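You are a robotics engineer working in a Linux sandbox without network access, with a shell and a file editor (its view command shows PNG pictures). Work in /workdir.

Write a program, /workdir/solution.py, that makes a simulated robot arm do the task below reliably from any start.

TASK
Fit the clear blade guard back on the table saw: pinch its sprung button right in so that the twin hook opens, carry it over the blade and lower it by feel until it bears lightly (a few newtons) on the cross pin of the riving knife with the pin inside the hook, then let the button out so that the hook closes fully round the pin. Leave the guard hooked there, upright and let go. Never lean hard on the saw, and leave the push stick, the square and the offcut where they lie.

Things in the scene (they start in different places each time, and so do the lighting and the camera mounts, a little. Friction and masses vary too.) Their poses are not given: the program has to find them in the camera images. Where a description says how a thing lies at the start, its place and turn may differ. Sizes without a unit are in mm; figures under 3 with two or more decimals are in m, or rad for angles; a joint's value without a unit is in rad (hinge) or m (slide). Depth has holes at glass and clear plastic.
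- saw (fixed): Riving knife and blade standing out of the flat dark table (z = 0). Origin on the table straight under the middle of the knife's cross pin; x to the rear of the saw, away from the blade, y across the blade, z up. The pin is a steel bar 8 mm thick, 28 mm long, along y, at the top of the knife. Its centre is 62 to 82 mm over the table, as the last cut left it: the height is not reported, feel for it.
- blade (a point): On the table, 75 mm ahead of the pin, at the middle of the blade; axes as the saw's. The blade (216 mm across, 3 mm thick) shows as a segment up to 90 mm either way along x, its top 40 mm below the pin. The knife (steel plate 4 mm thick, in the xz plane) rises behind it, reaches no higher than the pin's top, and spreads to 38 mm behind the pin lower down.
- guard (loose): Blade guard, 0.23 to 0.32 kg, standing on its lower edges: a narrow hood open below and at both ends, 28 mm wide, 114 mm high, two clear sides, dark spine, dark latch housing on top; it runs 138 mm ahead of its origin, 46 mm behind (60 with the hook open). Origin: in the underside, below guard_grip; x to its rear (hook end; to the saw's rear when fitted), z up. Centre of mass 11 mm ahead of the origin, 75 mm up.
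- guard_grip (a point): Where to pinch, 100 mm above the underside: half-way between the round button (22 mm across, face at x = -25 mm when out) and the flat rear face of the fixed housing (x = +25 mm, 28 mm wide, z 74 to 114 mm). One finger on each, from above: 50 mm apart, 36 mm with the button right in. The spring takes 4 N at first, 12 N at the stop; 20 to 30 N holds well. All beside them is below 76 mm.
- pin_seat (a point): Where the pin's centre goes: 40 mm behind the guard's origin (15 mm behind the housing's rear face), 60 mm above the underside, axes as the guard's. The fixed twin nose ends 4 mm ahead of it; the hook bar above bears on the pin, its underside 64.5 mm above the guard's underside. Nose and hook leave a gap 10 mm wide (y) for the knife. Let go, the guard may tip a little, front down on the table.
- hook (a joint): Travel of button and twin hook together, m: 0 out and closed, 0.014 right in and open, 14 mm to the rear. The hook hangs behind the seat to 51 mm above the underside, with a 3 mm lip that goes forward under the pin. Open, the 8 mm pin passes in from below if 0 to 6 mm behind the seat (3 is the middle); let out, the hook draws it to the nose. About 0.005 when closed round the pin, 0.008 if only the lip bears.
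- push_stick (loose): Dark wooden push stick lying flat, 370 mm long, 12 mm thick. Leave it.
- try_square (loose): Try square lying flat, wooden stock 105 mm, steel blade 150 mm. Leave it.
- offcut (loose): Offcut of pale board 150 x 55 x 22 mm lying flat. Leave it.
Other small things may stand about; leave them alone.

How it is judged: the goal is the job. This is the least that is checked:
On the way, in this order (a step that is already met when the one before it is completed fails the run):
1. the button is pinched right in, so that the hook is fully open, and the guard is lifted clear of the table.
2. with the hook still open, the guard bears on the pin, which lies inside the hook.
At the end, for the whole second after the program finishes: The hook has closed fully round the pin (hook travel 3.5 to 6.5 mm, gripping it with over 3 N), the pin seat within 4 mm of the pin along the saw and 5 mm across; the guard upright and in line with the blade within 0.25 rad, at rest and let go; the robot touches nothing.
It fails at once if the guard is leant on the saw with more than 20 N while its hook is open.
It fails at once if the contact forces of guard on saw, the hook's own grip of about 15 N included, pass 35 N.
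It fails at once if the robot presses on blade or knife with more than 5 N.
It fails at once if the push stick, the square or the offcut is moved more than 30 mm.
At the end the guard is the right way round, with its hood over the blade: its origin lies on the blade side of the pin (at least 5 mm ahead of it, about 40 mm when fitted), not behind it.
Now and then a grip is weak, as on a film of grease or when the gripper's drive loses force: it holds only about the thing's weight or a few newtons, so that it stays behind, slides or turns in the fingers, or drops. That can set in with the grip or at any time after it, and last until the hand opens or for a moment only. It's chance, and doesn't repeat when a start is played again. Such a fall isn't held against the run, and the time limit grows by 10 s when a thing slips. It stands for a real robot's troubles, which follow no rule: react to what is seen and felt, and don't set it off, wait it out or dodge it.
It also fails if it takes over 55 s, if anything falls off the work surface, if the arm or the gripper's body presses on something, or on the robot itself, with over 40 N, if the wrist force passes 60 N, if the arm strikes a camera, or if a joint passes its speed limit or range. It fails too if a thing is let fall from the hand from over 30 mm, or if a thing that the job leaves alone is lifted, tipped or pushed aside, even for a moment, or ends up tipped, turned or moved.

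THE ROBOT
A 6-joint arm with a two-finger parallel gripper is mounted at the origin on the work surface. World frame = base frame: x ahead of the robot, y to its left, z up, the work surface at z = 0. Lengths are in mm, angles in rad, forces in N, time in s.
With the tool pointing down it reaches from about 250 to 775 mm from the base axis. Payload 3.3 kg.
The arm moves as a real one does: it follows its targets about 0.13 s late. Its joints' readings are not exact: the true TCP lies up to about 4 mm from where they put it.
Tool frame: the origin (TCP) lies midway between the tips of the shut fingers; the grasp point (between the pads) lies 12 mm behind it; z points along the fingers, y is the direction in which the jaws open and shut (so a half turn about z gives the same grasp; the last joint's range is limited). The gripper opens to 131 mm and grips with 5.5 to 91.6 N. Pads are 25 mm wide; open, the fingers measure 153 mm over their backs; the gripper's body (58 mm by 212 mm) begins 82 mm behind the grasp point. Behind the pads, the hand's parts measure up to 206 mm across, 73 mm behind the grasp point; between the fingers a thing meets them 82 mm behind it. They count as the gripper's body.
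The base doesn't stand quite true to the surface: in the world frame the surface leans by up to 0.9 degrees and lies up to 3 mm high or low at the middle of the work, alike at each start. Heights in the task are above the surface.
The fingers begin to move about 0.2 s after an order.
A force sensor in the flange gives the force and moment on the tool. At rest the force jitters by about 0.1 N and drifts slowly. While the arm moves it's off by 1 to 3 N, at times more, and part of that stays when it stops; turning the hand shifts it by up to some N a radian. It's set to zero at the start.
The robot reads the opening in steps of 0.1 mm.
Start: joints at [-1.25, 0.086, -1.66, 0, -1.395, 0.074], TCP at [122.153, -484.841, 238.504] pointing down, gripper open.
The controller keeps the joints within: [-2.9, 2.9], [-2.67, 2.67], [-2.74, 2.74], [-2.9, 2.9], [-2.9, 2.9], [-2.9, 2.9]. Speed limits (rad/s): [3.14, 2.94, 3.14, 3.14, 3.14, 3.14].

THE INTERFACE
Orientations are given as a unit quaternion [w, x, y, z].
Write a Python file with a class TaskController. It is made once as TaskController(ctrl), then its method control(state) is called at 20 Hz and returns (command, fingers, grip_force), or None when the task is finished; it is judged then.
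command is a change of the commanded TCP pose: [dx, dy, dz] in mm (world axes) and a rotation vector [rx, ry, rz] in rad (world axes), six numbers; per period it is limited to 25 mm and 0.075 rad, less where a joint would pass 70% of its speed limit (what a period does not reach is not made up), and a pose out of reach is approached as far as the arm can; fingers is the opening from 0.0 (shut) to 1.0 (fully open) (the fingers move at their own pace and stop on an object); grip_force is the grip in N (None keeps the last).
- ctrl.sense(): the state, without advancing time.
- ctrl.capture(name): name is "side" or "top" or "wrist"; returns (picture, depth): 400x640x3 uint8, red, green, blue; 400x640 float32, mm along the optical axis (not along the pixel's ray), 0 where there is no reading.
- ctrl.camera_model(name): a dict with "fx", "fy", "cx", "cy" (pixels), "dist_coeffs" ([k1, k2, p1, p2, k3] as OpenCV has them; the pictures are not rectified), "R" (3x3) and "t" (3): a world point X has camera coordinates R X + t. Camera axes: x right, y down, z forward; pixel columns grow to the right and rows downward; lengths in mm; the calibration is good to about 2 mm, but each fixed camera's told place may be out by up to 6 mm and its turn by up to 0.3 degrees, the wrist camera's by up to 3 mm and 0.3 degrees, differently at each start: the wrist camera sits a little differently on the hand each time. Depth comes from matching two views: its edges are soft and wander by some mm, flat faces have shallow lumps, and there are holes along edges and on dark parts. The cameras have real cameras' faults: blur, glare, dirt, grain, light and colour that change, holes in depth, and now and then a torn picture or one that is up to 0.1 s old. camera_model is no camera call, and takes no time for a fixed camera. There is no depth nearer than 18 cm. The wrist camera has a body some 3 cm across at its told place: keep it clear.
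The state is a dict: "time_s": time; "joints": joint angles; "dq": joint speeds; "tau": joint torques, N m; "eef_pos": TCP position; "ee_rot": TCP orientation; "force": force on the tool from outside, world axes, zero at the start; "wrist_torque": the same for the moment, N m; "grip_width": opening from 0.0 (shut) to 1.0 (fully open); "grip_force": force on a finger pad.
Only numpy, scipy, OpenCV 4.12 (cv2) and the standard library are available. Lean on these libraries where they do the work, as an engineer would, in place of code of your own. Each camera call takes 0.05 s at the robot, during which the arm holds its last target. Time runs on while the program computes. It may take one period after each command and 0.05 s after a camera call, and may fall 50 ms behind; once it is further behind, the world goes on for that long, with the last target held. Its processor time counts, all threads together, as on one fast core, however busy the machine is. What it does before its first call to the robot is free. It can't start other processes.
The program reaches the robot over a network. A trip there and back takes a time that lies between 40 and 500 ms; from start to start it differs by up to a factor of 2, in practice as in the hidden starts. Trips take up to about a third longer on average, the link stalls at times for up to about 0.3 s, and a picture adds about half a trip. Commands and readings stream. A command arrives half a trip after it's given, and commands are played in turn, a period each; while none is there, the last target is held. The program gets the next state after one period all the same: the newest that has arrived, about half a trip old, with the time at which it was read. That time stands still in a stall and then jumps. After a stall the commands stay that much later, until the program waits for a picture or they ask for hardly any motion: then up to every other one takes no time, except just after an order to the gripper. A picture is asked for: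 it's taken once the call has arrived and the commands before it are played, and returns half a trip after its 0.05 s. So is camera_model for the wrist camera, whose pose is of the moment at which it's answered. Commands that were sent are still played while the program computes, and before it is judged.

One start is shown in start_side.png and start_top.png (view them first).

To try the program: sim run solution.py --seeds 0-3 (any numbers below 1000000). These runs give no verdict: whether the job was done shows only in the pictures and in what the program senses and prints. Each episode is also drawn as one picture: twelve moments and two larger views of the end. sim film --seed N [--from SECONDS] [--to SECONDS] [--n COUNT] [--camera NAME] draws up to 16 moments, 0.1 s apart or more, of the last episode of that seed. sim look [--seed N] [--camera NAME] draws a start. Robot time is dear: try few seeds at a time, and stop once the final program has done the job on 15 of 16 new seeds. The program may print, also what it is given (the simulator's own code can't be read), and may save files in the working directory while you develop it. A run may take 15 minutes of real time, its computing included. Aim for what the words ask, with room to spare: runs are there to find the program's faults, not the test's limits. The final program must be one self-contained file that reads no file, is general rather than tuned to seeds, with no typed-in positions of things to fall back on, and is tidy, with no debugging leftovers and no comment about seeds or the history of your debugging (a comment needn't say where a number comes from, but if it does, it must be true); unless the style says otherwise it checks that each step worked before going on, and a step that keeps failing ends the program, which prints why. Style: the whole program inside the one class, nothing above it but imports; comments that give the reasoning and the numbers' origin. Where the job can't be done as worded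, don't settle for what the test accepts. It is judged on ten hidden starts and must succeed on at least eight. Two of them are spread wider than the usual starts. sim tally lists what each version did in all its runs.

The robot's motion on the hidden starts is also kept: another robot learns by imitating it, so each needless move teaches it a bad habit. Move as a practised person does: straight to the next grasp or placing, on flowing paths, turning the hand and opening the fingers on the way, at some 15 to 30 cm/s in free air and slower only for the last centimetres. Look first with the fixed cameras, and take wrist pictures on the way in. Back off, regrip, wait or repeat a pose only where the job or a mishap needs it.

View /workdir/start_side.png

View /workdir/start_top.png

```bash
cd /workdir; ls -la; sim --help; sim run --help; sim look --help; sim film --help; nproc; python3 -c "import numpy,scipy,cv2;print(numpy.__version__,scipy.__version__,cv2.__version__)"
```

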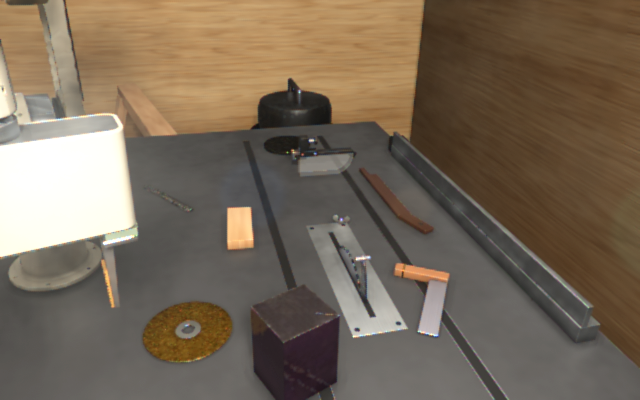

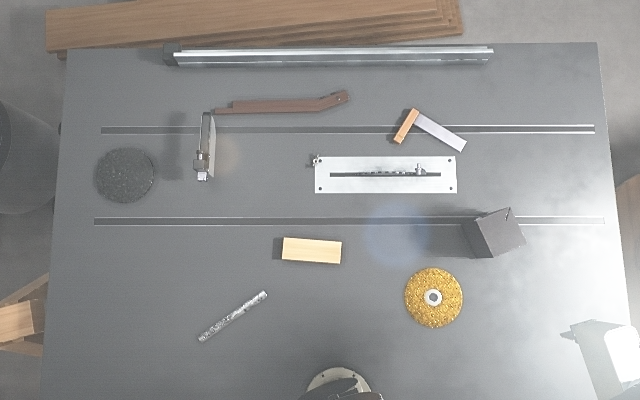

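```text
total 596
drwxr-xr-x  3 agent agent   4096 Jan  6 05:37 .
drwxr-xr-x 23 root  root    4096 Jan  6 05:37 ..
drwxr-xr-x  2 agent agent   4096 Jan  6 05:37 pics
-rw-r--r--  1 agent agent 271202 Jan  1  1970 start_side.png
-rw-r--r--  1 agent agent 322152 Jan  1  1970 start_top.png
usage: sim [-h] {run,look,film,tally} ...

positional arguments:
  {run,look,film,tally}

options:
  -h, --help            show this help message and exit
usage: sim run [-h] [--seeds SEEDS] [--film] program

positional arguments:
  program

options:
  -h, --help     show this help message and exit
  --seeds SEEDS
  --film
usage: sim look [-h] [--seed SEED] [--camera CAMERA]

options:
  -h, --help       show this help message and exit
  --seed SEED
  --camera CAMERA
usage: sim film [-h] [--seed SEED] [--from START] [--to STOP] [--n N]
                [--camera CAMERA]

options:
  -h, --help       show this help message and exit
  --seed SEED
  --from START
  --to STOP
  --n N
  --camera CAMERA
4
2.3.5 1.16.1 4.12.0
```

```bash
cd /workdir; for s in 1 2 3 4 5 6; do sim look --seed $s --camera top; done; sim look --seed 1 --camera wrist; ls pics; sim tally
```

```text
picture: /workdir/pics/look_1.png
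picture: /workdir/pics/look_2.png
picture: /workdir/pics/look_3.png
picture: /workdir/pics/look_4.png
picture: /workdir/pics/look_5.png
picture: /workdir/pics/look_6.png
picture: /workdir/pics/look_7.png
look_1.png
look_2.png
look_3.png
look_4.png
look_5.png
look_6.png
look_7.png
no runs yet
```

```bash
cd /workdir; python3 -c "
import cv2,numpy as np
im=[cv2.imread(f'pics/look_{i}.png') for i in range(1,8)]
print([i.shape for i in im])
cv2.imwrite('m.png',np.vstack([np.hstack(im[i:i+2]) for i in (0,2,4)]))"
```

View /workdir/m.png

View /workdir/pics/look_7.png

```text
[(400, 640, 3), (400, 640, 3), (400, 640, 3), (400, 640, 3), (400, 640, 3), (400, 640, 3), (400, 640, 3)]
```

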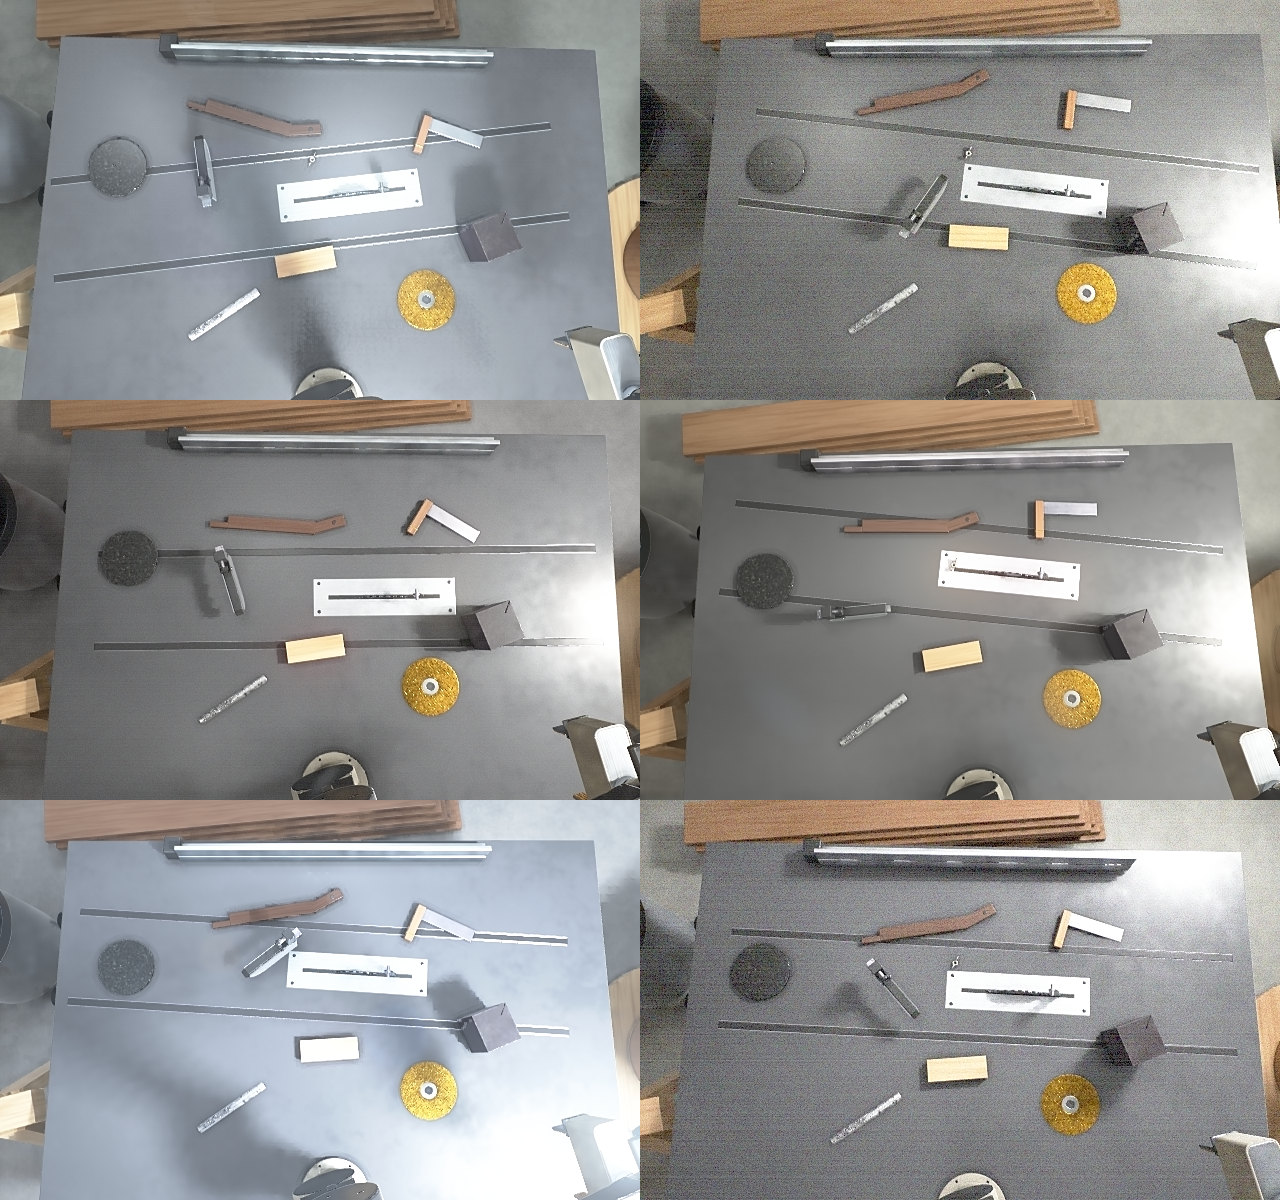

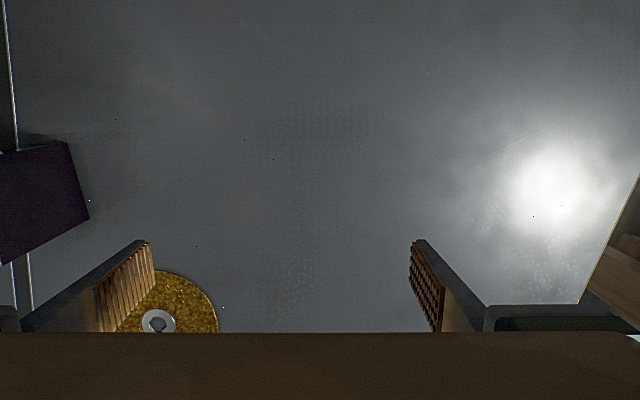

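```bash
cd /workdir; mkdir -p d; cat > grab.py <<'E'
import numpy as np, pickle, os, time
class TaskController:
    def __init__(s, ctrl):
        s.c=ctrl
    def control(s, st):
        out={'st':st}
        for n in ('top','side','wrist'):
            t=s.c.sense()['time_s']
            im,d=s.c.capture(n); t1=s.c.sense()['time_s']; m=s.c.camera_model(n)
            print(n,t,t1,s.c.sense()['time_s'])
            out[n]=(im,d,m)
        k=len([f for f in os.listdir('/workdir/d') if f.startswith('g')])
        pickle.dump(out,open(f'/workdir/d/g{time.time_ns()}.pkl','wb'))
        print(st); print({n:out[n][2] for n in ('top','side','wrist')})
        return None
E
sim run grab.py --seeds 0-0; ls d pics
```

```text
seed 0: ran (2.23 s)
  peaks (forces smoothed over 0.04 s; joint_speed as a share of its limit): {'wrist_N': 0.03, 'joint_speed': 0.0}
  printed:
    top 0.0 0.1833 0.1833
    side 0.1833 0.4667 0.4667
    wrist 0.4667 0.7083 0.8667
    {'time_s': 0.0, 'joints': array([-1.25001317e+00,  8.64833457e-02, -1.66076191e+00,  1.18437980e-04,
           -1.39520010e+00,  7.39599284e-02]), 'dq': array([ 0.00073035, -0.00039136, -0.00139254, -0.00011685, -0.00081241,
           -0.0001763 ]), 'tau': array([-8.79610289e-02, -2.82544043e+01,  1.91011573e+01, -9.71568283e-01,
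           -1.75600759e-03,  1.71815701e-03]), 'eef_pos': array([ 122.11710596, -484.62531869,  238.09259154]), 'ee_rot': array([-2.85016603e-04,  7.88766240e-01, -6.14693121e-01, -3.22397528e-04]), 'force': array([0., 0., 0.]), 'wrist_torque': array([-7.9998681e-05, -1.1256070e-03,  6.8089138e-04]), 'grip_force': 0.0, 'grip_width': 1.0002744320780608}
    {'top': {'fx': 493.69, 'fy': 493.69, 'cx': 316.42, 'cy': 177.2, 'dist_coeffs': array([0., 0., 0., 0., 0.]), 'R': array([[ 0.01094327, -0.99993206, -0.00401587],
           [-0.98580833, -0.01011571, -0.16756973],
           [ 0.16751772,  0.00579264, -0.98585205]]), 't': array([  47.56989784,  550.86486596, 1230.62962488])}, 'side': {'fx': 507.3555555555556, 'fy': 506.9222222222223, 'cx': 313.5777777777778, 'cy': 194.65555555555554, 'dist_coeffs': array([0., 0., 0., 0., 0.]), 'R': array([[ 0.96441486, -0.26410202, -0.01241406],
           [-0.12727491, -0.42258731, -0.89734111],
           [ 0.23174357,  0.8669891 , -0.44116304]]), 't': array([-512.88536641,  164.1929401 , 1042.40557635])}, 'wrist': {'fx': 388.8, 'fy': 388.44, 'cx': 320.45, 'cy': 201.48, 'dist_coeffs': array([-0.05332,  0.06138, -0.0001 ,  0.00027, -0.02009]), 'R': array([[-9.69542564e-01, -2.44921234e-01,  8.96976420e-04],
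           [-2.35591148e-01,  9.33597358e-01,  2.69986638e-01],
           [-6.69628756e-02,  2.61552218e-01, -9.62863651e-01]]), 't': array([-19.52621699, 446.81165882, 562.04777018])}}
1 run
d:
g1799213877942957073.pkl

pics:
look_1.png
look_2.png
look_3.png
look_4.png
look_5.png
look_6.png
look_7.png
```

```bash
cd /workdir; sed -i '/print(st)/d' grab.py; sim run grab.py --seeds 1-11 | grep -E "seed|wrist 0|wrist 1"; cat > common.py <<'E'
import numpy as np, pickle, glob, cv2
from scipy.spatial.transform import Rotation as Rot
def load(): return [pickle.load(open(f,'rb')) for f in sorted(glob.glob('/workdir/d/g*.pkl'))]
def rays(m):
    K=np.array([[m['fx'],0,m['cx']],[0,m['fy'],m['cy']],[0,0,1]])
    u,v=np.meshgrid(np.arange(640.),np.arange(400.))
    p=cv2.undistortPoints(np.stack([u,v],-1).reshape(-1,1,2),K,np.array(m['dist_coeffs'])).reshape(400,640,2)
    return np.dstack([p,np.ones((400,640))])
def cloud(d,m):
    P=(rays(m)*d[...,None]-m['t'])@m['R']; P[d<=0]=np.nan
    return P
def hm(z,lo=-10,hi=130):
    c=cv2.applyColorMap(np.clip((np.nan_to_num(z)-lo)/(hi-lo)*255,0,255).astype(np.uint8),cv2.COLORMAP_TURBO); c[np.isnan(z)]=0
    return c
E
python3 -c "
from common import *
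D=load()
for g in D[:4]:
  st=g['st'];q=st['ee_rot'];R=Rot.from_quat(q,scalar_first=True).as_matrix()
  for n in ('top','side','wrist'):
    m=g[n][2];print(n,-m['R'].T@m['t'])
  print(R.T@(-m['R'].T@m['t']-st['eef_pos']));print((R.T@m['R'].T).round(4))
print(R)
rows=[]
for g in D[:3]:
  rows.append(np.hstack([hm(cloud(*g[n][1:])[...,2]) for n in ('top','side')]))
cv2.imwrite('m.png',np.vstack(rows))
"
```

View /workdir/m.png

```text
seed 1: ran (2.13 s)
    wrist 0.3833 0.6083 0.7583
seed 2: ran (2.21 s)
    wrist 0.4667 0.6917 0.85
seed 3: ran (1.92 s)
    wrist 0.3 0.5 0.5833
seed 4: ran (2.13 s)
    wrist 0.4417 0.65 0.7667
seed 5: ran (2.07 s)
    wrist 0.475 0.65 0.725
seed 6: ran (2.09 s)
    wrist 0.4 0.6167 0.7333
seed 7: ran (1.95 s)
    wrist 0.3167 0.5083 0.6083
seed 8: ran (2.33 s)
    wrist 0.5 0.8 0.9417
seed 9: ran (1.89 s)
    wrist 0.3083 0.4583 0.5417
seed 10: ran (2.18 s)
    wrist 0.4333 0.675 0.8
seed 11: ran (2.02 s)
    wrist 0.3333 0.5833 0.6833
top [ 336.37432983   46.01046539 1305.71804639]
side [ 273.9611141  -969.82247674  600.84089229]
wrist [ 123.96970797 -568.92941013  420.55970488]
[  82.04538606   18.78968899 -182.53865791]
[[ 6.000e-04 -9.631e-01 -2.692e-01]
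 [ 1.000e+00  4.000e-04  1.100e-03]
 [-1.000e-03 -2.692e-01  9.631e-01]]
top [ 333.58443567   38.10683851 1288.80943319]
side [ 275.43103889 -961.49616524  604.82757259]
wrist [ 123.97800094 -568.92679395  420.55794025]
[  82.04867199   18.80073293 -182.55592771]
[[ 7.000e-04 -9.631e-01 -2.691e-01]
 [ 1.000e+00  4.000e-04  1.100e-03]
 [-9.000e-04 -2.691e-01  9.631e-01]]
top [ 362.42795396   34.43748545 1321.75661644]
side [ 291.39161862 -959.2814084   593.71892826]
wrist [ 123.97254034 -568.92949067  420.5595208 ]
[  82.04735142   18.79803643 -182.56192914]
[[ 6.000e-04 -9.631e-01 -2.691e-01]
 [ 1.000e+00  4.000e-04  1.100e-03]
 [-9.000e-04 -2.691e-01  9.631e-01]]
top [ 352.41288647   37.48441096 1311.38110628]
side [ 266.9878256  -960.87723611  594.79708125]
wrist [ 123.97273784 -568.92897374  420.55931116]
[  82.04698683   18.79853302 -182.55926763]
[[ 7.000e-04 -9.631e-01 -2.691e-01]
 [ 1.000e+00  4.000e-04  1.100e-03]
 [-1.000e-03 -2.691e-01  9.631e-01]]
[[ 2.44287867e-01 -9.69702745e-01 -1.56674043e-04]
 [-9.69702351e-01 -2.44287909e-01  8.76062778e-04]
 [-8.87794055e-04 -6.20843199e-05 -9.99999604e-01]]
```

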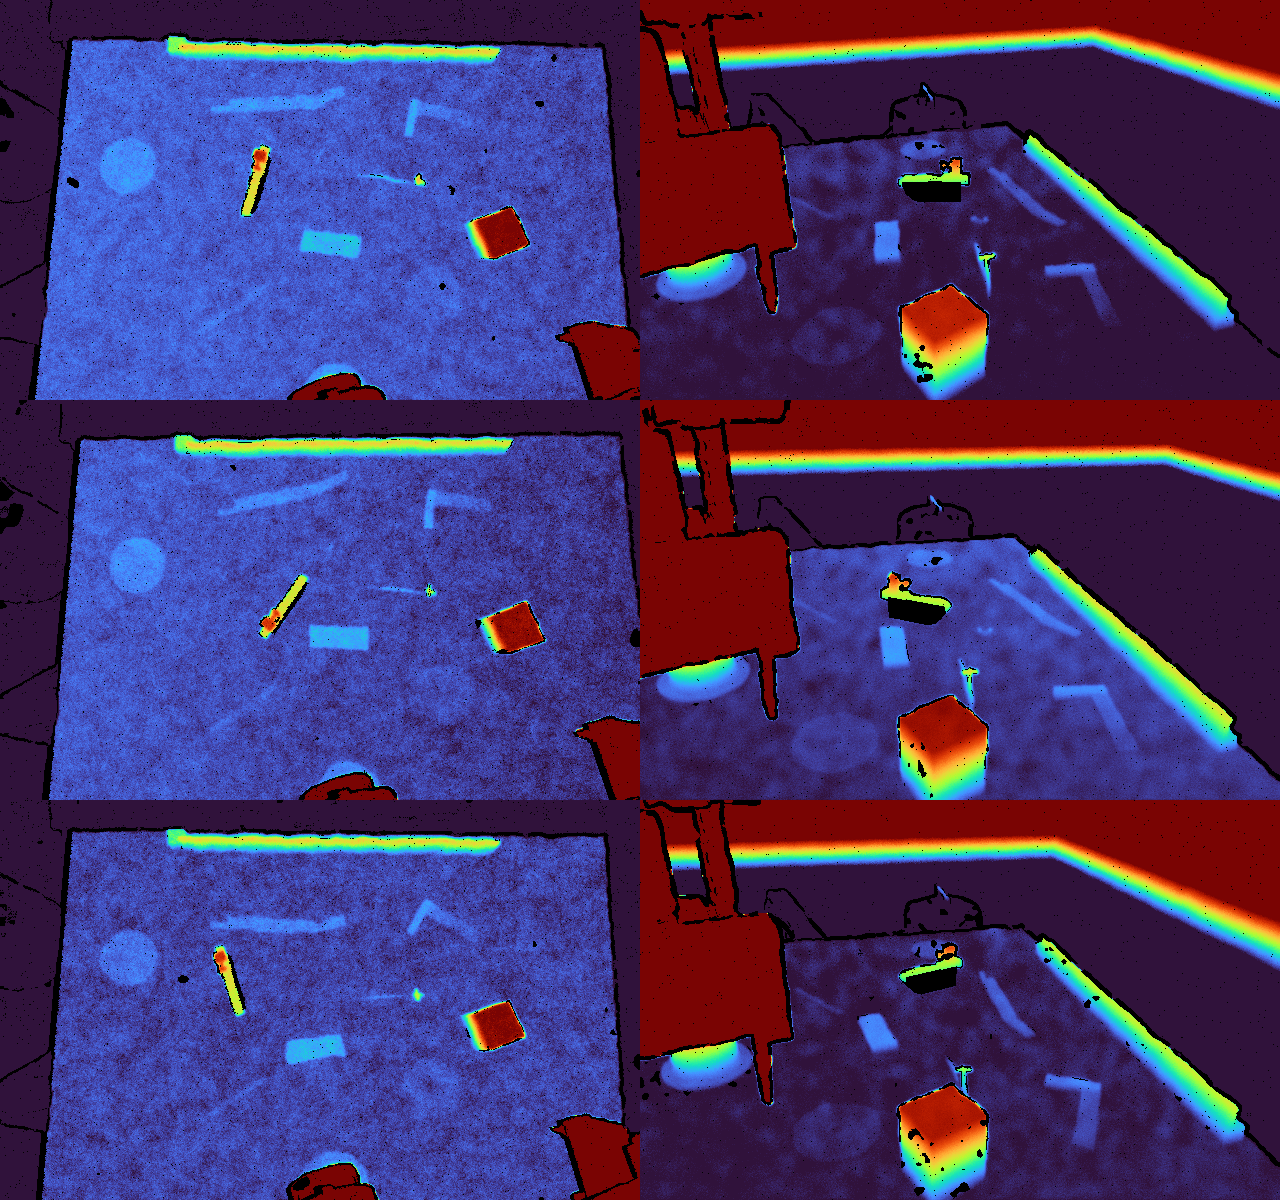

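```bash
cd /workdir; cat > v1.py <<'E'
from common import *
D=load()
def plane(P):
    Q=P[::4,::4].reshape(-1,3); Q=Q[np.isfinite(Q[:,0])]
    Q=Q[(np.hypot(Q[:,0],Q[:,1])<800)&(Q[:,0]>150)&(abs(Q[:,2])<40)]
    A=np.c_[Q[:,:2],np.ones(len(Q))]; k=np.ones(len(Q),bool)
    for t in (12,8,5,5):
        c=np.linalg.lstsq(A[k],Q[k,2],rcond=None)[0]; r=Q[:,2]-A@c; k=abs(r)<t
    return c,r[k].std()
rows=[]
for g in D:
    P=cloud(*g['top'][1:]); c,s=plane(P); 
    P2=cloud(*g['side'][1:]); c2,s2=plane(P2)
    P3=cloud(*g['wrist'][1:]); Q=P3[20:200,150:500].reshape(-1,3);Q=Q[np.isfinite(Q[:,0])];A=np.c_[Q[:,:2],np.ones(len(Q))];c3=np.linalg.lstsq(A,Q[:,2],rcond=None)[0]
    print(c.round(4),round(s,2),c2.round(4),round(s2,2),c3.round(4),Q.mean(0).round(1),(Q[:,2]-A@c3).std().round(2))
    h=P[...,2]-P[...,0]*c[0]-P[...,1]*c[1]-c[2]
    rows.append(cv2.resize(np.hstack([g['top'][0][110:250,150:480,::-1],hm(h)[110:250,150:480]]),None,fx=2,fy=2,interpolation=cv2.INTER_NEAREST))
cv2.imwrite('m.png',np.vstack(rows[:6]));cv2.imwrite('m2.png',np.vstack(rows[6:]))
E
python3 v1.py
```

View /workdir/m.png

View /workdir/m2.png

```text
[4.0000e-04 4.3000e-03 3.5262e+00] 2.49 [-2.7000e-03  5.8000e-03 -7.5915e+00] 1.88 [ 5.0000e-03  3.3000e-03 -5.0378e+00] [ 114.6 -552.    -6.3] 0.86
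[ 0.0028  0.0061 -0.8323] 2.43 [ 4.9000e-03  5.8000e-03 -4.9088e+00] 1.89 [-1.3000e-03  4.0000e-04 -6.1349e+00] [ 114.8 -552.    -6.5] 0.86
[-0.0005  0.0002 -0.1818] 2.47 [ 2.1000e-03  1.0000e-04 -9.1152e+00] 1.82 [ 2.8000e-03  3.2000e-03 -3.6718e+00] [ 114.7 -552.    -5.1] 0.85
[ 4.00e-04  6.20e-03 -5.38e+00] 2.48 [-1.5000e-03  5.9000e-03 -6.0145e+00] 1.84 [ 1.6000e-03  3.4000e-03 -6.9159e+00] [ 114.7 -551.9   -8.6] 0.86
[ 2.4000e-03  9.4000e-03 -8.5854e+00] 2.45 [-6.0000e-04  3.5000e-03 -3.8873e+00] 1.9 [ 1.9000e-03  3.0000e-03 -4.2103e+00] [ 114.7 -552.    -5.6] 0.85
[ 1.2000e-03  4.7000e-03 -7.5709e+00] 2.46 [ 0.003   0.0067 -0.4681] 1.91 [ 9.0000e-04  8.0000e-04 -6.4667e+00] [ 114.7 -552.    -6.8] 0.86
[ 3.4000e-03  1.8000e-03 -6.4609e+00] 2.45 [ 0.0047  0.0039 -3.7482] 1.85 [ 2.2000e-03  2.9000e-03 -2.3574e+00] [ 114.7 -552.1   -3.7] 0.85
[ 5.9000e-03  3.9000e-03 -8.7168e+00] 2.49 [ 6.0000e-04  5.1000e-03 -1.7319e+00] 1.88 [-7.0000e-04  3.9000e-03 -3.1211e+00] [ 114.8 -552.    -5.3] 0.85
[ 0.0015  0.0032 -0.943 ] 2.47 [ 5.0000e-04  1.3000e-03 -3.9643e+00] 1.9 [-1.6000e-03  1.0000e-03 -5.0998e+00] [ 114.8 -552.    -5.9] 0.85
[ 2.5000e-03  2.9000e-03 -2.7096e+00] 2.46 [-1.9000e-03  8.1000e-03 -7.8987e+00] 1.93 [ 8.000e-04 -1.800e-03 -5.706e+00] [ 114.8 -552.    -4.6] 0.85
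[-1.4000e-03  9.3000e-03 -5.5316e+00] 2.5 [ 0.0014  0.0063 -0.0449] 1.92 [ 3.6000e-03  1.6000e-03 -6.6423e+00] [ 114.6 -552.    -7.1] 0.85
[-1.5000e-03  4.5000e-03 -7.3886e+00] 2.47 [0.0027 0.0062 0.7528] 1.82 [-3.000e-03  9.000e-04 -5.314e+00] [ 114.9 -552.    -6.2] 0.85
```

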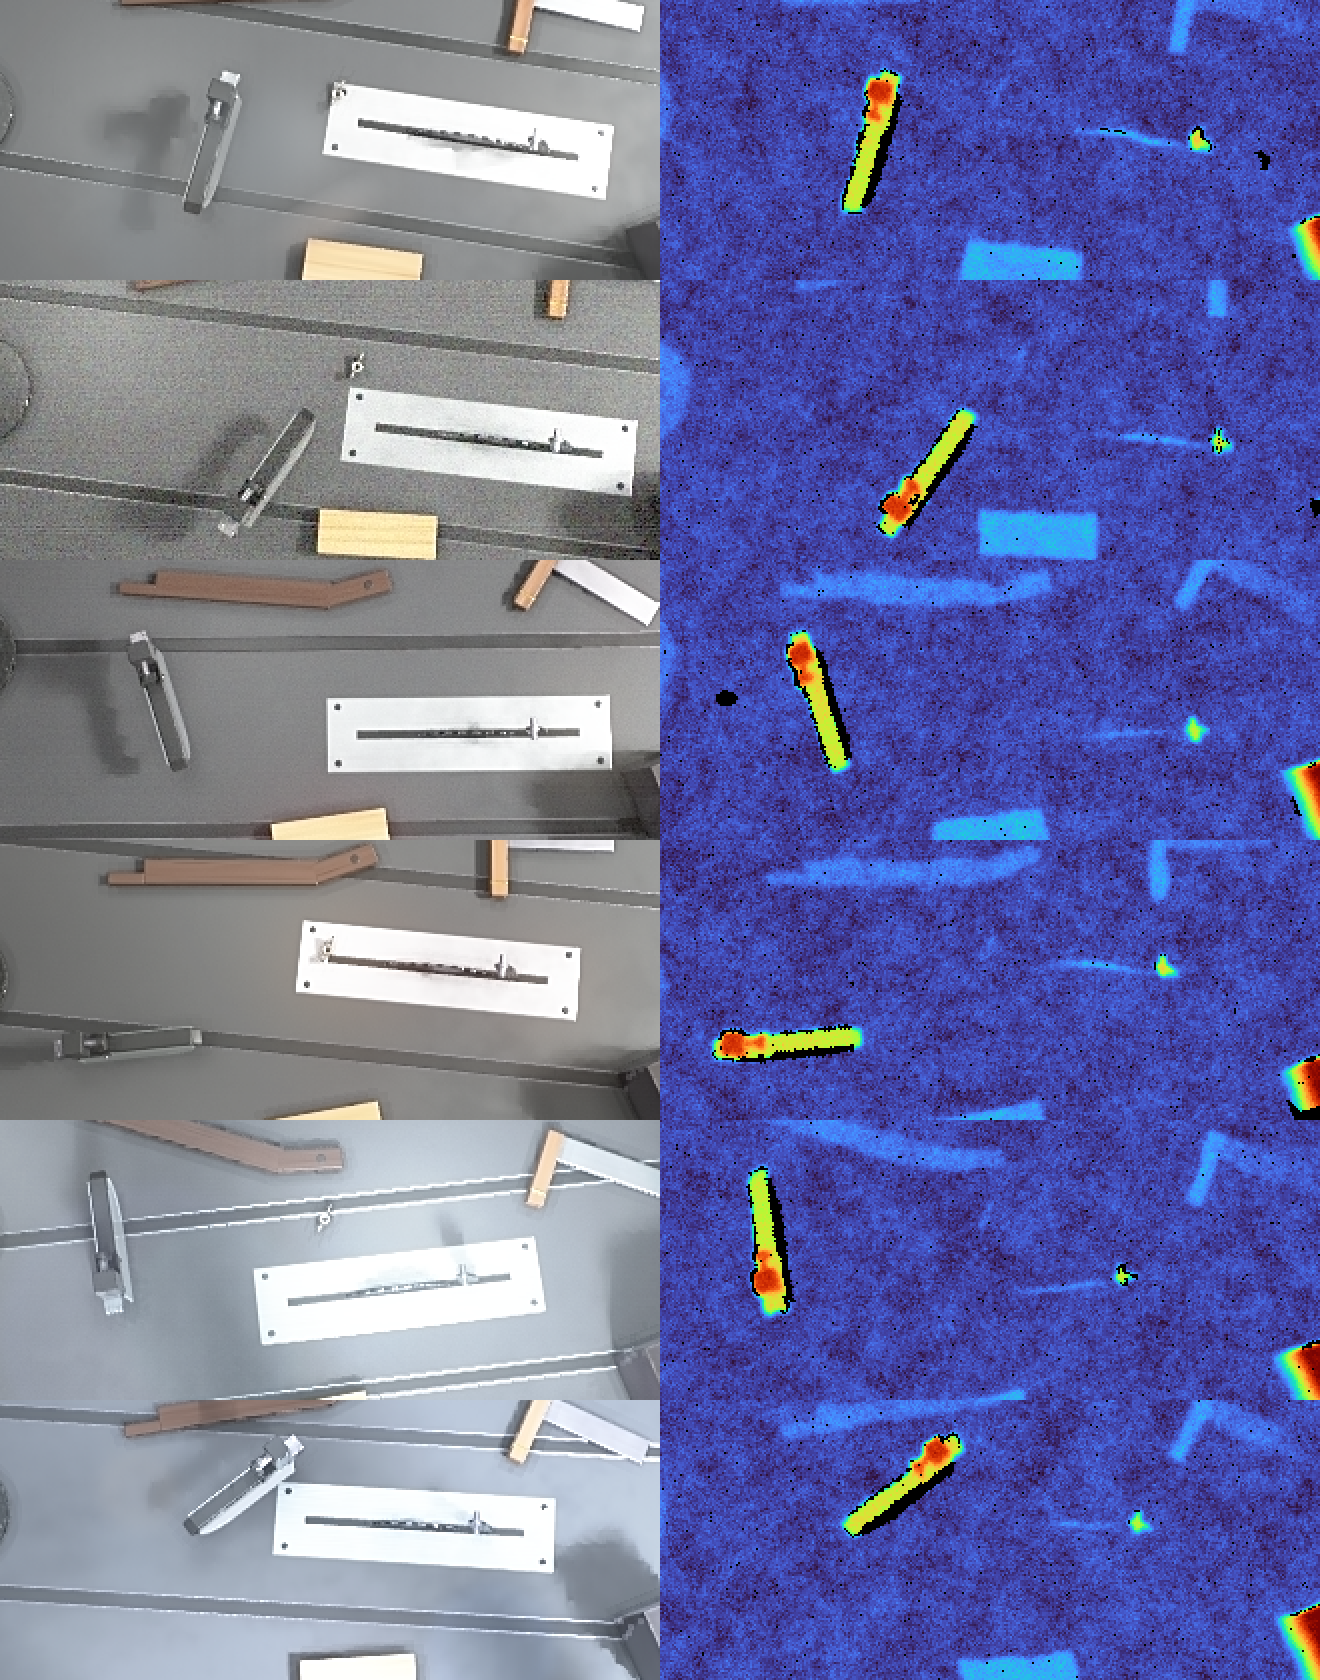

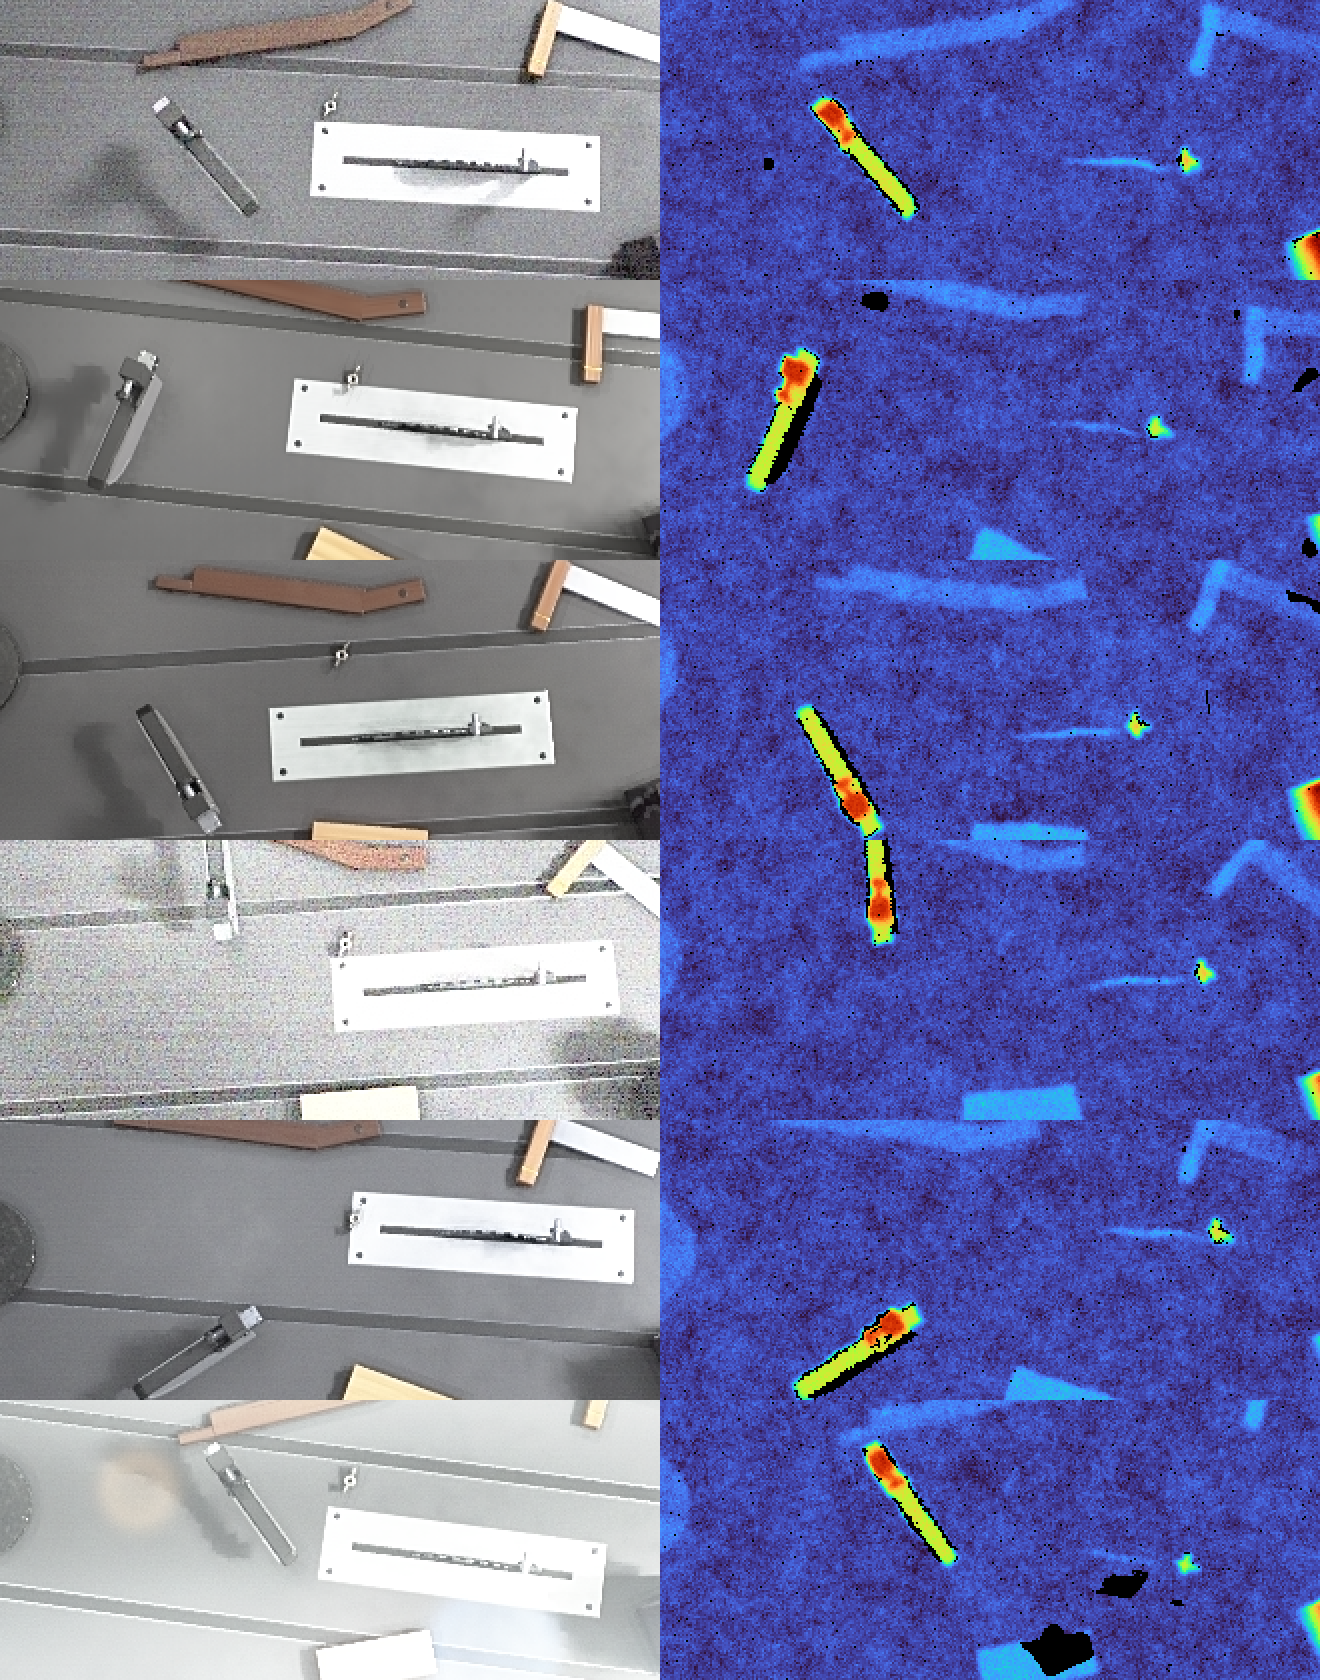

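```bash
cd /workdir; cat > probe.py <<'E'
import numpy as np, cv2, pickle, time
from scipy.spatial.transform import Rotation as Rot
from scipy import ndimage
class TaskController:
    def __init__(s, ctrl):
        s.c=ctrl; s.job=s.run(); s.log=[]; s.pics=[]; s.open=1.; s.F=25.; s.tag=''
        s.rays={}
        for n in ('top','wrist'):
            m=ctrl.camera_model(n)
            K=np.array([[m['fx'],0,m['cx']],[0,m['fy'],m['cy']],[0,0,1]])
            u,v=np.meshgrid(np.arange(640.),np.arange(400.))
            p=cv2.undistortPoints(np.stack([u,v],-1).reshape(-1,1,2),K,np.array(m['dist_coeffs'])).reshape(400,640,2)
            s.rays[n]=np.dstack([p,np.ones((400,640))])
    def control(s,st):
        s.st=st
        try: c=next(s.job)
        except StopIteration:
            pickle.dump(dict(log=s.log,pics=s.pics),open(f'/workdir/d/p{time.time_ns()}.pkl','wb')); return None
        s.log.append(dict(st,p=s.p.copy(),yaw=s.yaw,open=s.open,tag=s.tag))
        return c,s.open,s.F
    def pic(s,n):
        im,d=s.c.capture(n); st=s.c.sense(); m=s.c.camera_model(n)
        s.pics.append((n,s.tag,im,d,m,st))
        P=(s.rays[n]*d[...,None]-m['t'])@m['R']; P[d<=0]=np.nan
        Q=P[::4,::4].reshape(-1,3); Q=Q[np.isfinite(Q[:,0])]
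        Q=Q[(np.hypot(Q[:,0],Q[:,1])<800)&(Q[:,0]>150)&(abs(Q[:,2])<20)]
        A=np.c_[Q[:,:2],np.ones(len(Q))]; k=np.ones(len(Q),bool)
        for t in (12,8,5,4,4):
            c=np.linalg.lstsq(A[k],Q[k,2],rcond=None)[0]; r=Q[:,2]-A@c; k=abs(r)<t
        h=P[...,2]-P[...,0]*c[0]-P[...,1]*c[1]-c[2]
        return im,P,np.nan_to_num(h),c
    def step(s,p,yaw):
        c=np.r_[p-s.p,0,0,yaw-s.yaw]; s.p=np.array(p,float); s.yaw=yaw; return c
    def move(s,p,yaw=None,v=280,via=None):
        p=np.array(p,float);p0=s.p.copy();y0=s.yaw; yaw=y0 if yaw is None else yaw
        via=(p+p0)/2 if via is None else np.array(via,float)
        T=max(1.57*np.linalg.norm(p-p0)/v,1.57*abs(yaw-y0)/1.2,.5); n=int(T*20)+1
        for i in range(1,n+1):
            u=.5-.5*np.cos(np.pi*i/n)
            yield s.step((1-u)**2*p0+2*u*(1-u)*via+u*u*p,y0+u*(yaw-y0))
    def wait(s,t):
        for i in range(int(t*20)): yield np.zeros(6)
    def guard(s,P,h):
        lab,n=ndimage.label(ndimage.binary_closing((h>50)&(h<125)))
        for i in range(1,n+1):
            k=(lab==i)&(h>50)&(h<125)
            if k.sum()<200: continue
            Q=P[k][:,:2]; c=Q.mean(0); w,V=np.linalg.eigh(np.cov((Q-c).T))
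            if 40<w[1]**.5<70 and w[0]**.5<14:
                a=V[:,1]; t=(Q[h[k]>100]-c)@a
                if t.mean()<0: a=-a;t=-t
                return c+a*(np.percentile(t,97)-25),np.arctan2(a[1],a[0])
    def run(s):
        s.p=s.st['eef_pos'].copy(); R=Rot.from_quat(s.st['ee_rot'],scalar_first=True).as_matrix(); s.yaw=np.arctan2(R[1,0],R[0,0])
        im,P,h,c=s.pic('top')
        g,ga=s.guard(P,h)
        lab,n=ndimage.label(ndimage.binary_closing(h>40))
        for i in range(1,n+1):
            k=(lab==i)&(h>40)
            if 15<k.sum()<150 and h[k].max()<100 and np.hypot(*P[k].mean(0)[:2])<750: pin=P[k].mean(0)
        k=(h>10)&(h<45)&(np.hypot(P[...,0]-pin[0],P[...,1]-pin[1]-80)<50)
        d=pin[:2]-P[k].mean(0)[:2]; sa=np.arctan2(d[1],d[0])
        print(g,ga,pin,sa)
        j1=np.arctan2(g[1],g[0]); wrap=lambda a:(a+np.pi)%(2*np.pi)-np.pi
        yaw=j1+wrap(ga+np.pi/2-j1); print('j6',j1-yaw)
        s.open=80/131; s.tag='toguard'
        yield from s.move([*g,155],yaw,via=[550,-200,238])
        yield from s.wait(.3); s.tag='guard'
        im,P,h,c=s.pic('wrist'); s.pic('wrist')
        g,ga=s.guard(P,h); print(g,ga,c); yaw=yaw+wrap(ga+np.pi/2-yaw)
        z0=c@[*g,1]; a=np.array([np.cos(ga),np.sin(ga)])
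        yield from s.move([*(g+7*a),z0+88],yaw,v=150)
        yield from s.wait(.3); s.tag='atgrip'; s.pic('wrist')
        s.open=0.; s.tag='close'
        yield from s.wait(1.5); s.pic('wrist'); s.tag='lift'
        yield from s.move(s.p+[0,0,60],v=150)
        yield from s.wait(.5); s.pic('wrist'); s.tag='carry'
        a=np.array([np.cos(sa),np.sin(sa)])
        yield from s.move([*(pin[:2]-a*76),s.p[2]],sa+np.pi/2)
        yield from s.wait(.3); s.tag='short'; s.pic('wrist'); s.pic('wrist')
        yield from s.move([*(pin[:2]-a*36),s.p[2]])
        yield from s.wait(.3); s.tag='over'; s.pic('wrist'); s.pic('side')
E
sim run probe.py --seeds 0-1; ls pics
```

```text
seed 0: stopped at 15.84 s: the program stopped with an error, or used up its computing time (15.84 s, 0.05 s of it while the program computed)
  peaks (forces smoothed over 0.04 s; joint_speed as a share of its limit): {'wrist_N': 4.0, 'joint_speed': 0.23}
  printed:
    Traceback (most recent call last):
      File "/workdir/probe.py", line 16, in control
        try: c=next(s.job)
               ~~~~^^^^^^^
      File "/workdir/probe.py", line 82, in run
        yield from s.wait(.3); s.tag='over'; s.pic('wrist'); s.pic('side')
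                                                             ~~~~~^^^^^^^^
      File "/workdir/probe.py", line 24, in pic
        P=(s.rays[n]*d[...,None]-m['t'])@m['R']; P[d<=0]=np.nan
           ~~~~~~^^^
    KeyError: 'side'
    [579.20673416 196.1715028 ] -0.26650832400702584 [ 543.35320925 -205.55127562   65.09258082] -1.7051675980081402
    j6 -0.9777242607389889
    [583.76359307 198.23714553] -0.2390696786828062 [ 2.08714568e-03  4.30154941e-03 -3.58223743e+00]
seed 1: stopped at 16.25 s: the program stopped with an error, or used up its computing time (16.25 s, 0.05 s of it while the program computed)
  peaks (forces smoothed over 0.04 s; joint_speed as a share of its limit): {'wrist_N': 4.59, 'joint_speed': 0.52}
  printed:
    Traceback (most recent call last):
      File "/workdir/probe.py", line 16, in control
        try: c=next(s.job)
               ~~~~^^^^^^^
      File "/workdir/probe.py", line 82, in run
        yield from s.wait(.3); s.tag='over'; s.pic('wrist'); s.pic('side')
                                                             ~~~~~^^^^^^^^
      File "/workdir/probe.py", line 24, in pic
        P=(s.rays[n]*d[...,None]-m['t'])@m['R']; P[d<=0]=np.nan
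           ~~~~~~^^^
    KeyError: 'side'
    [519.93553496 322.18242267] -2.944763939444479 [ 529.65018481 -121.28245021   45.81662977] -1.4114099787225631
    j6 1.928716554094485
    [527.49471642 313.99377768] -2.9460874717305123 [ 4.48019581e-03  6.90695356e-03 -5.26385730e+00]
seed 0 drawn, picture: /workdir/pics/film_14_0.png
seed 1 drawn, picture: /workdir/pics/film_14_1.png
2 run
film_14_0.png
film_14_1.png
look_1.png
look_2.png
look_3.png
look_4.png
look_5.png
look_6.png
look_7.png
```

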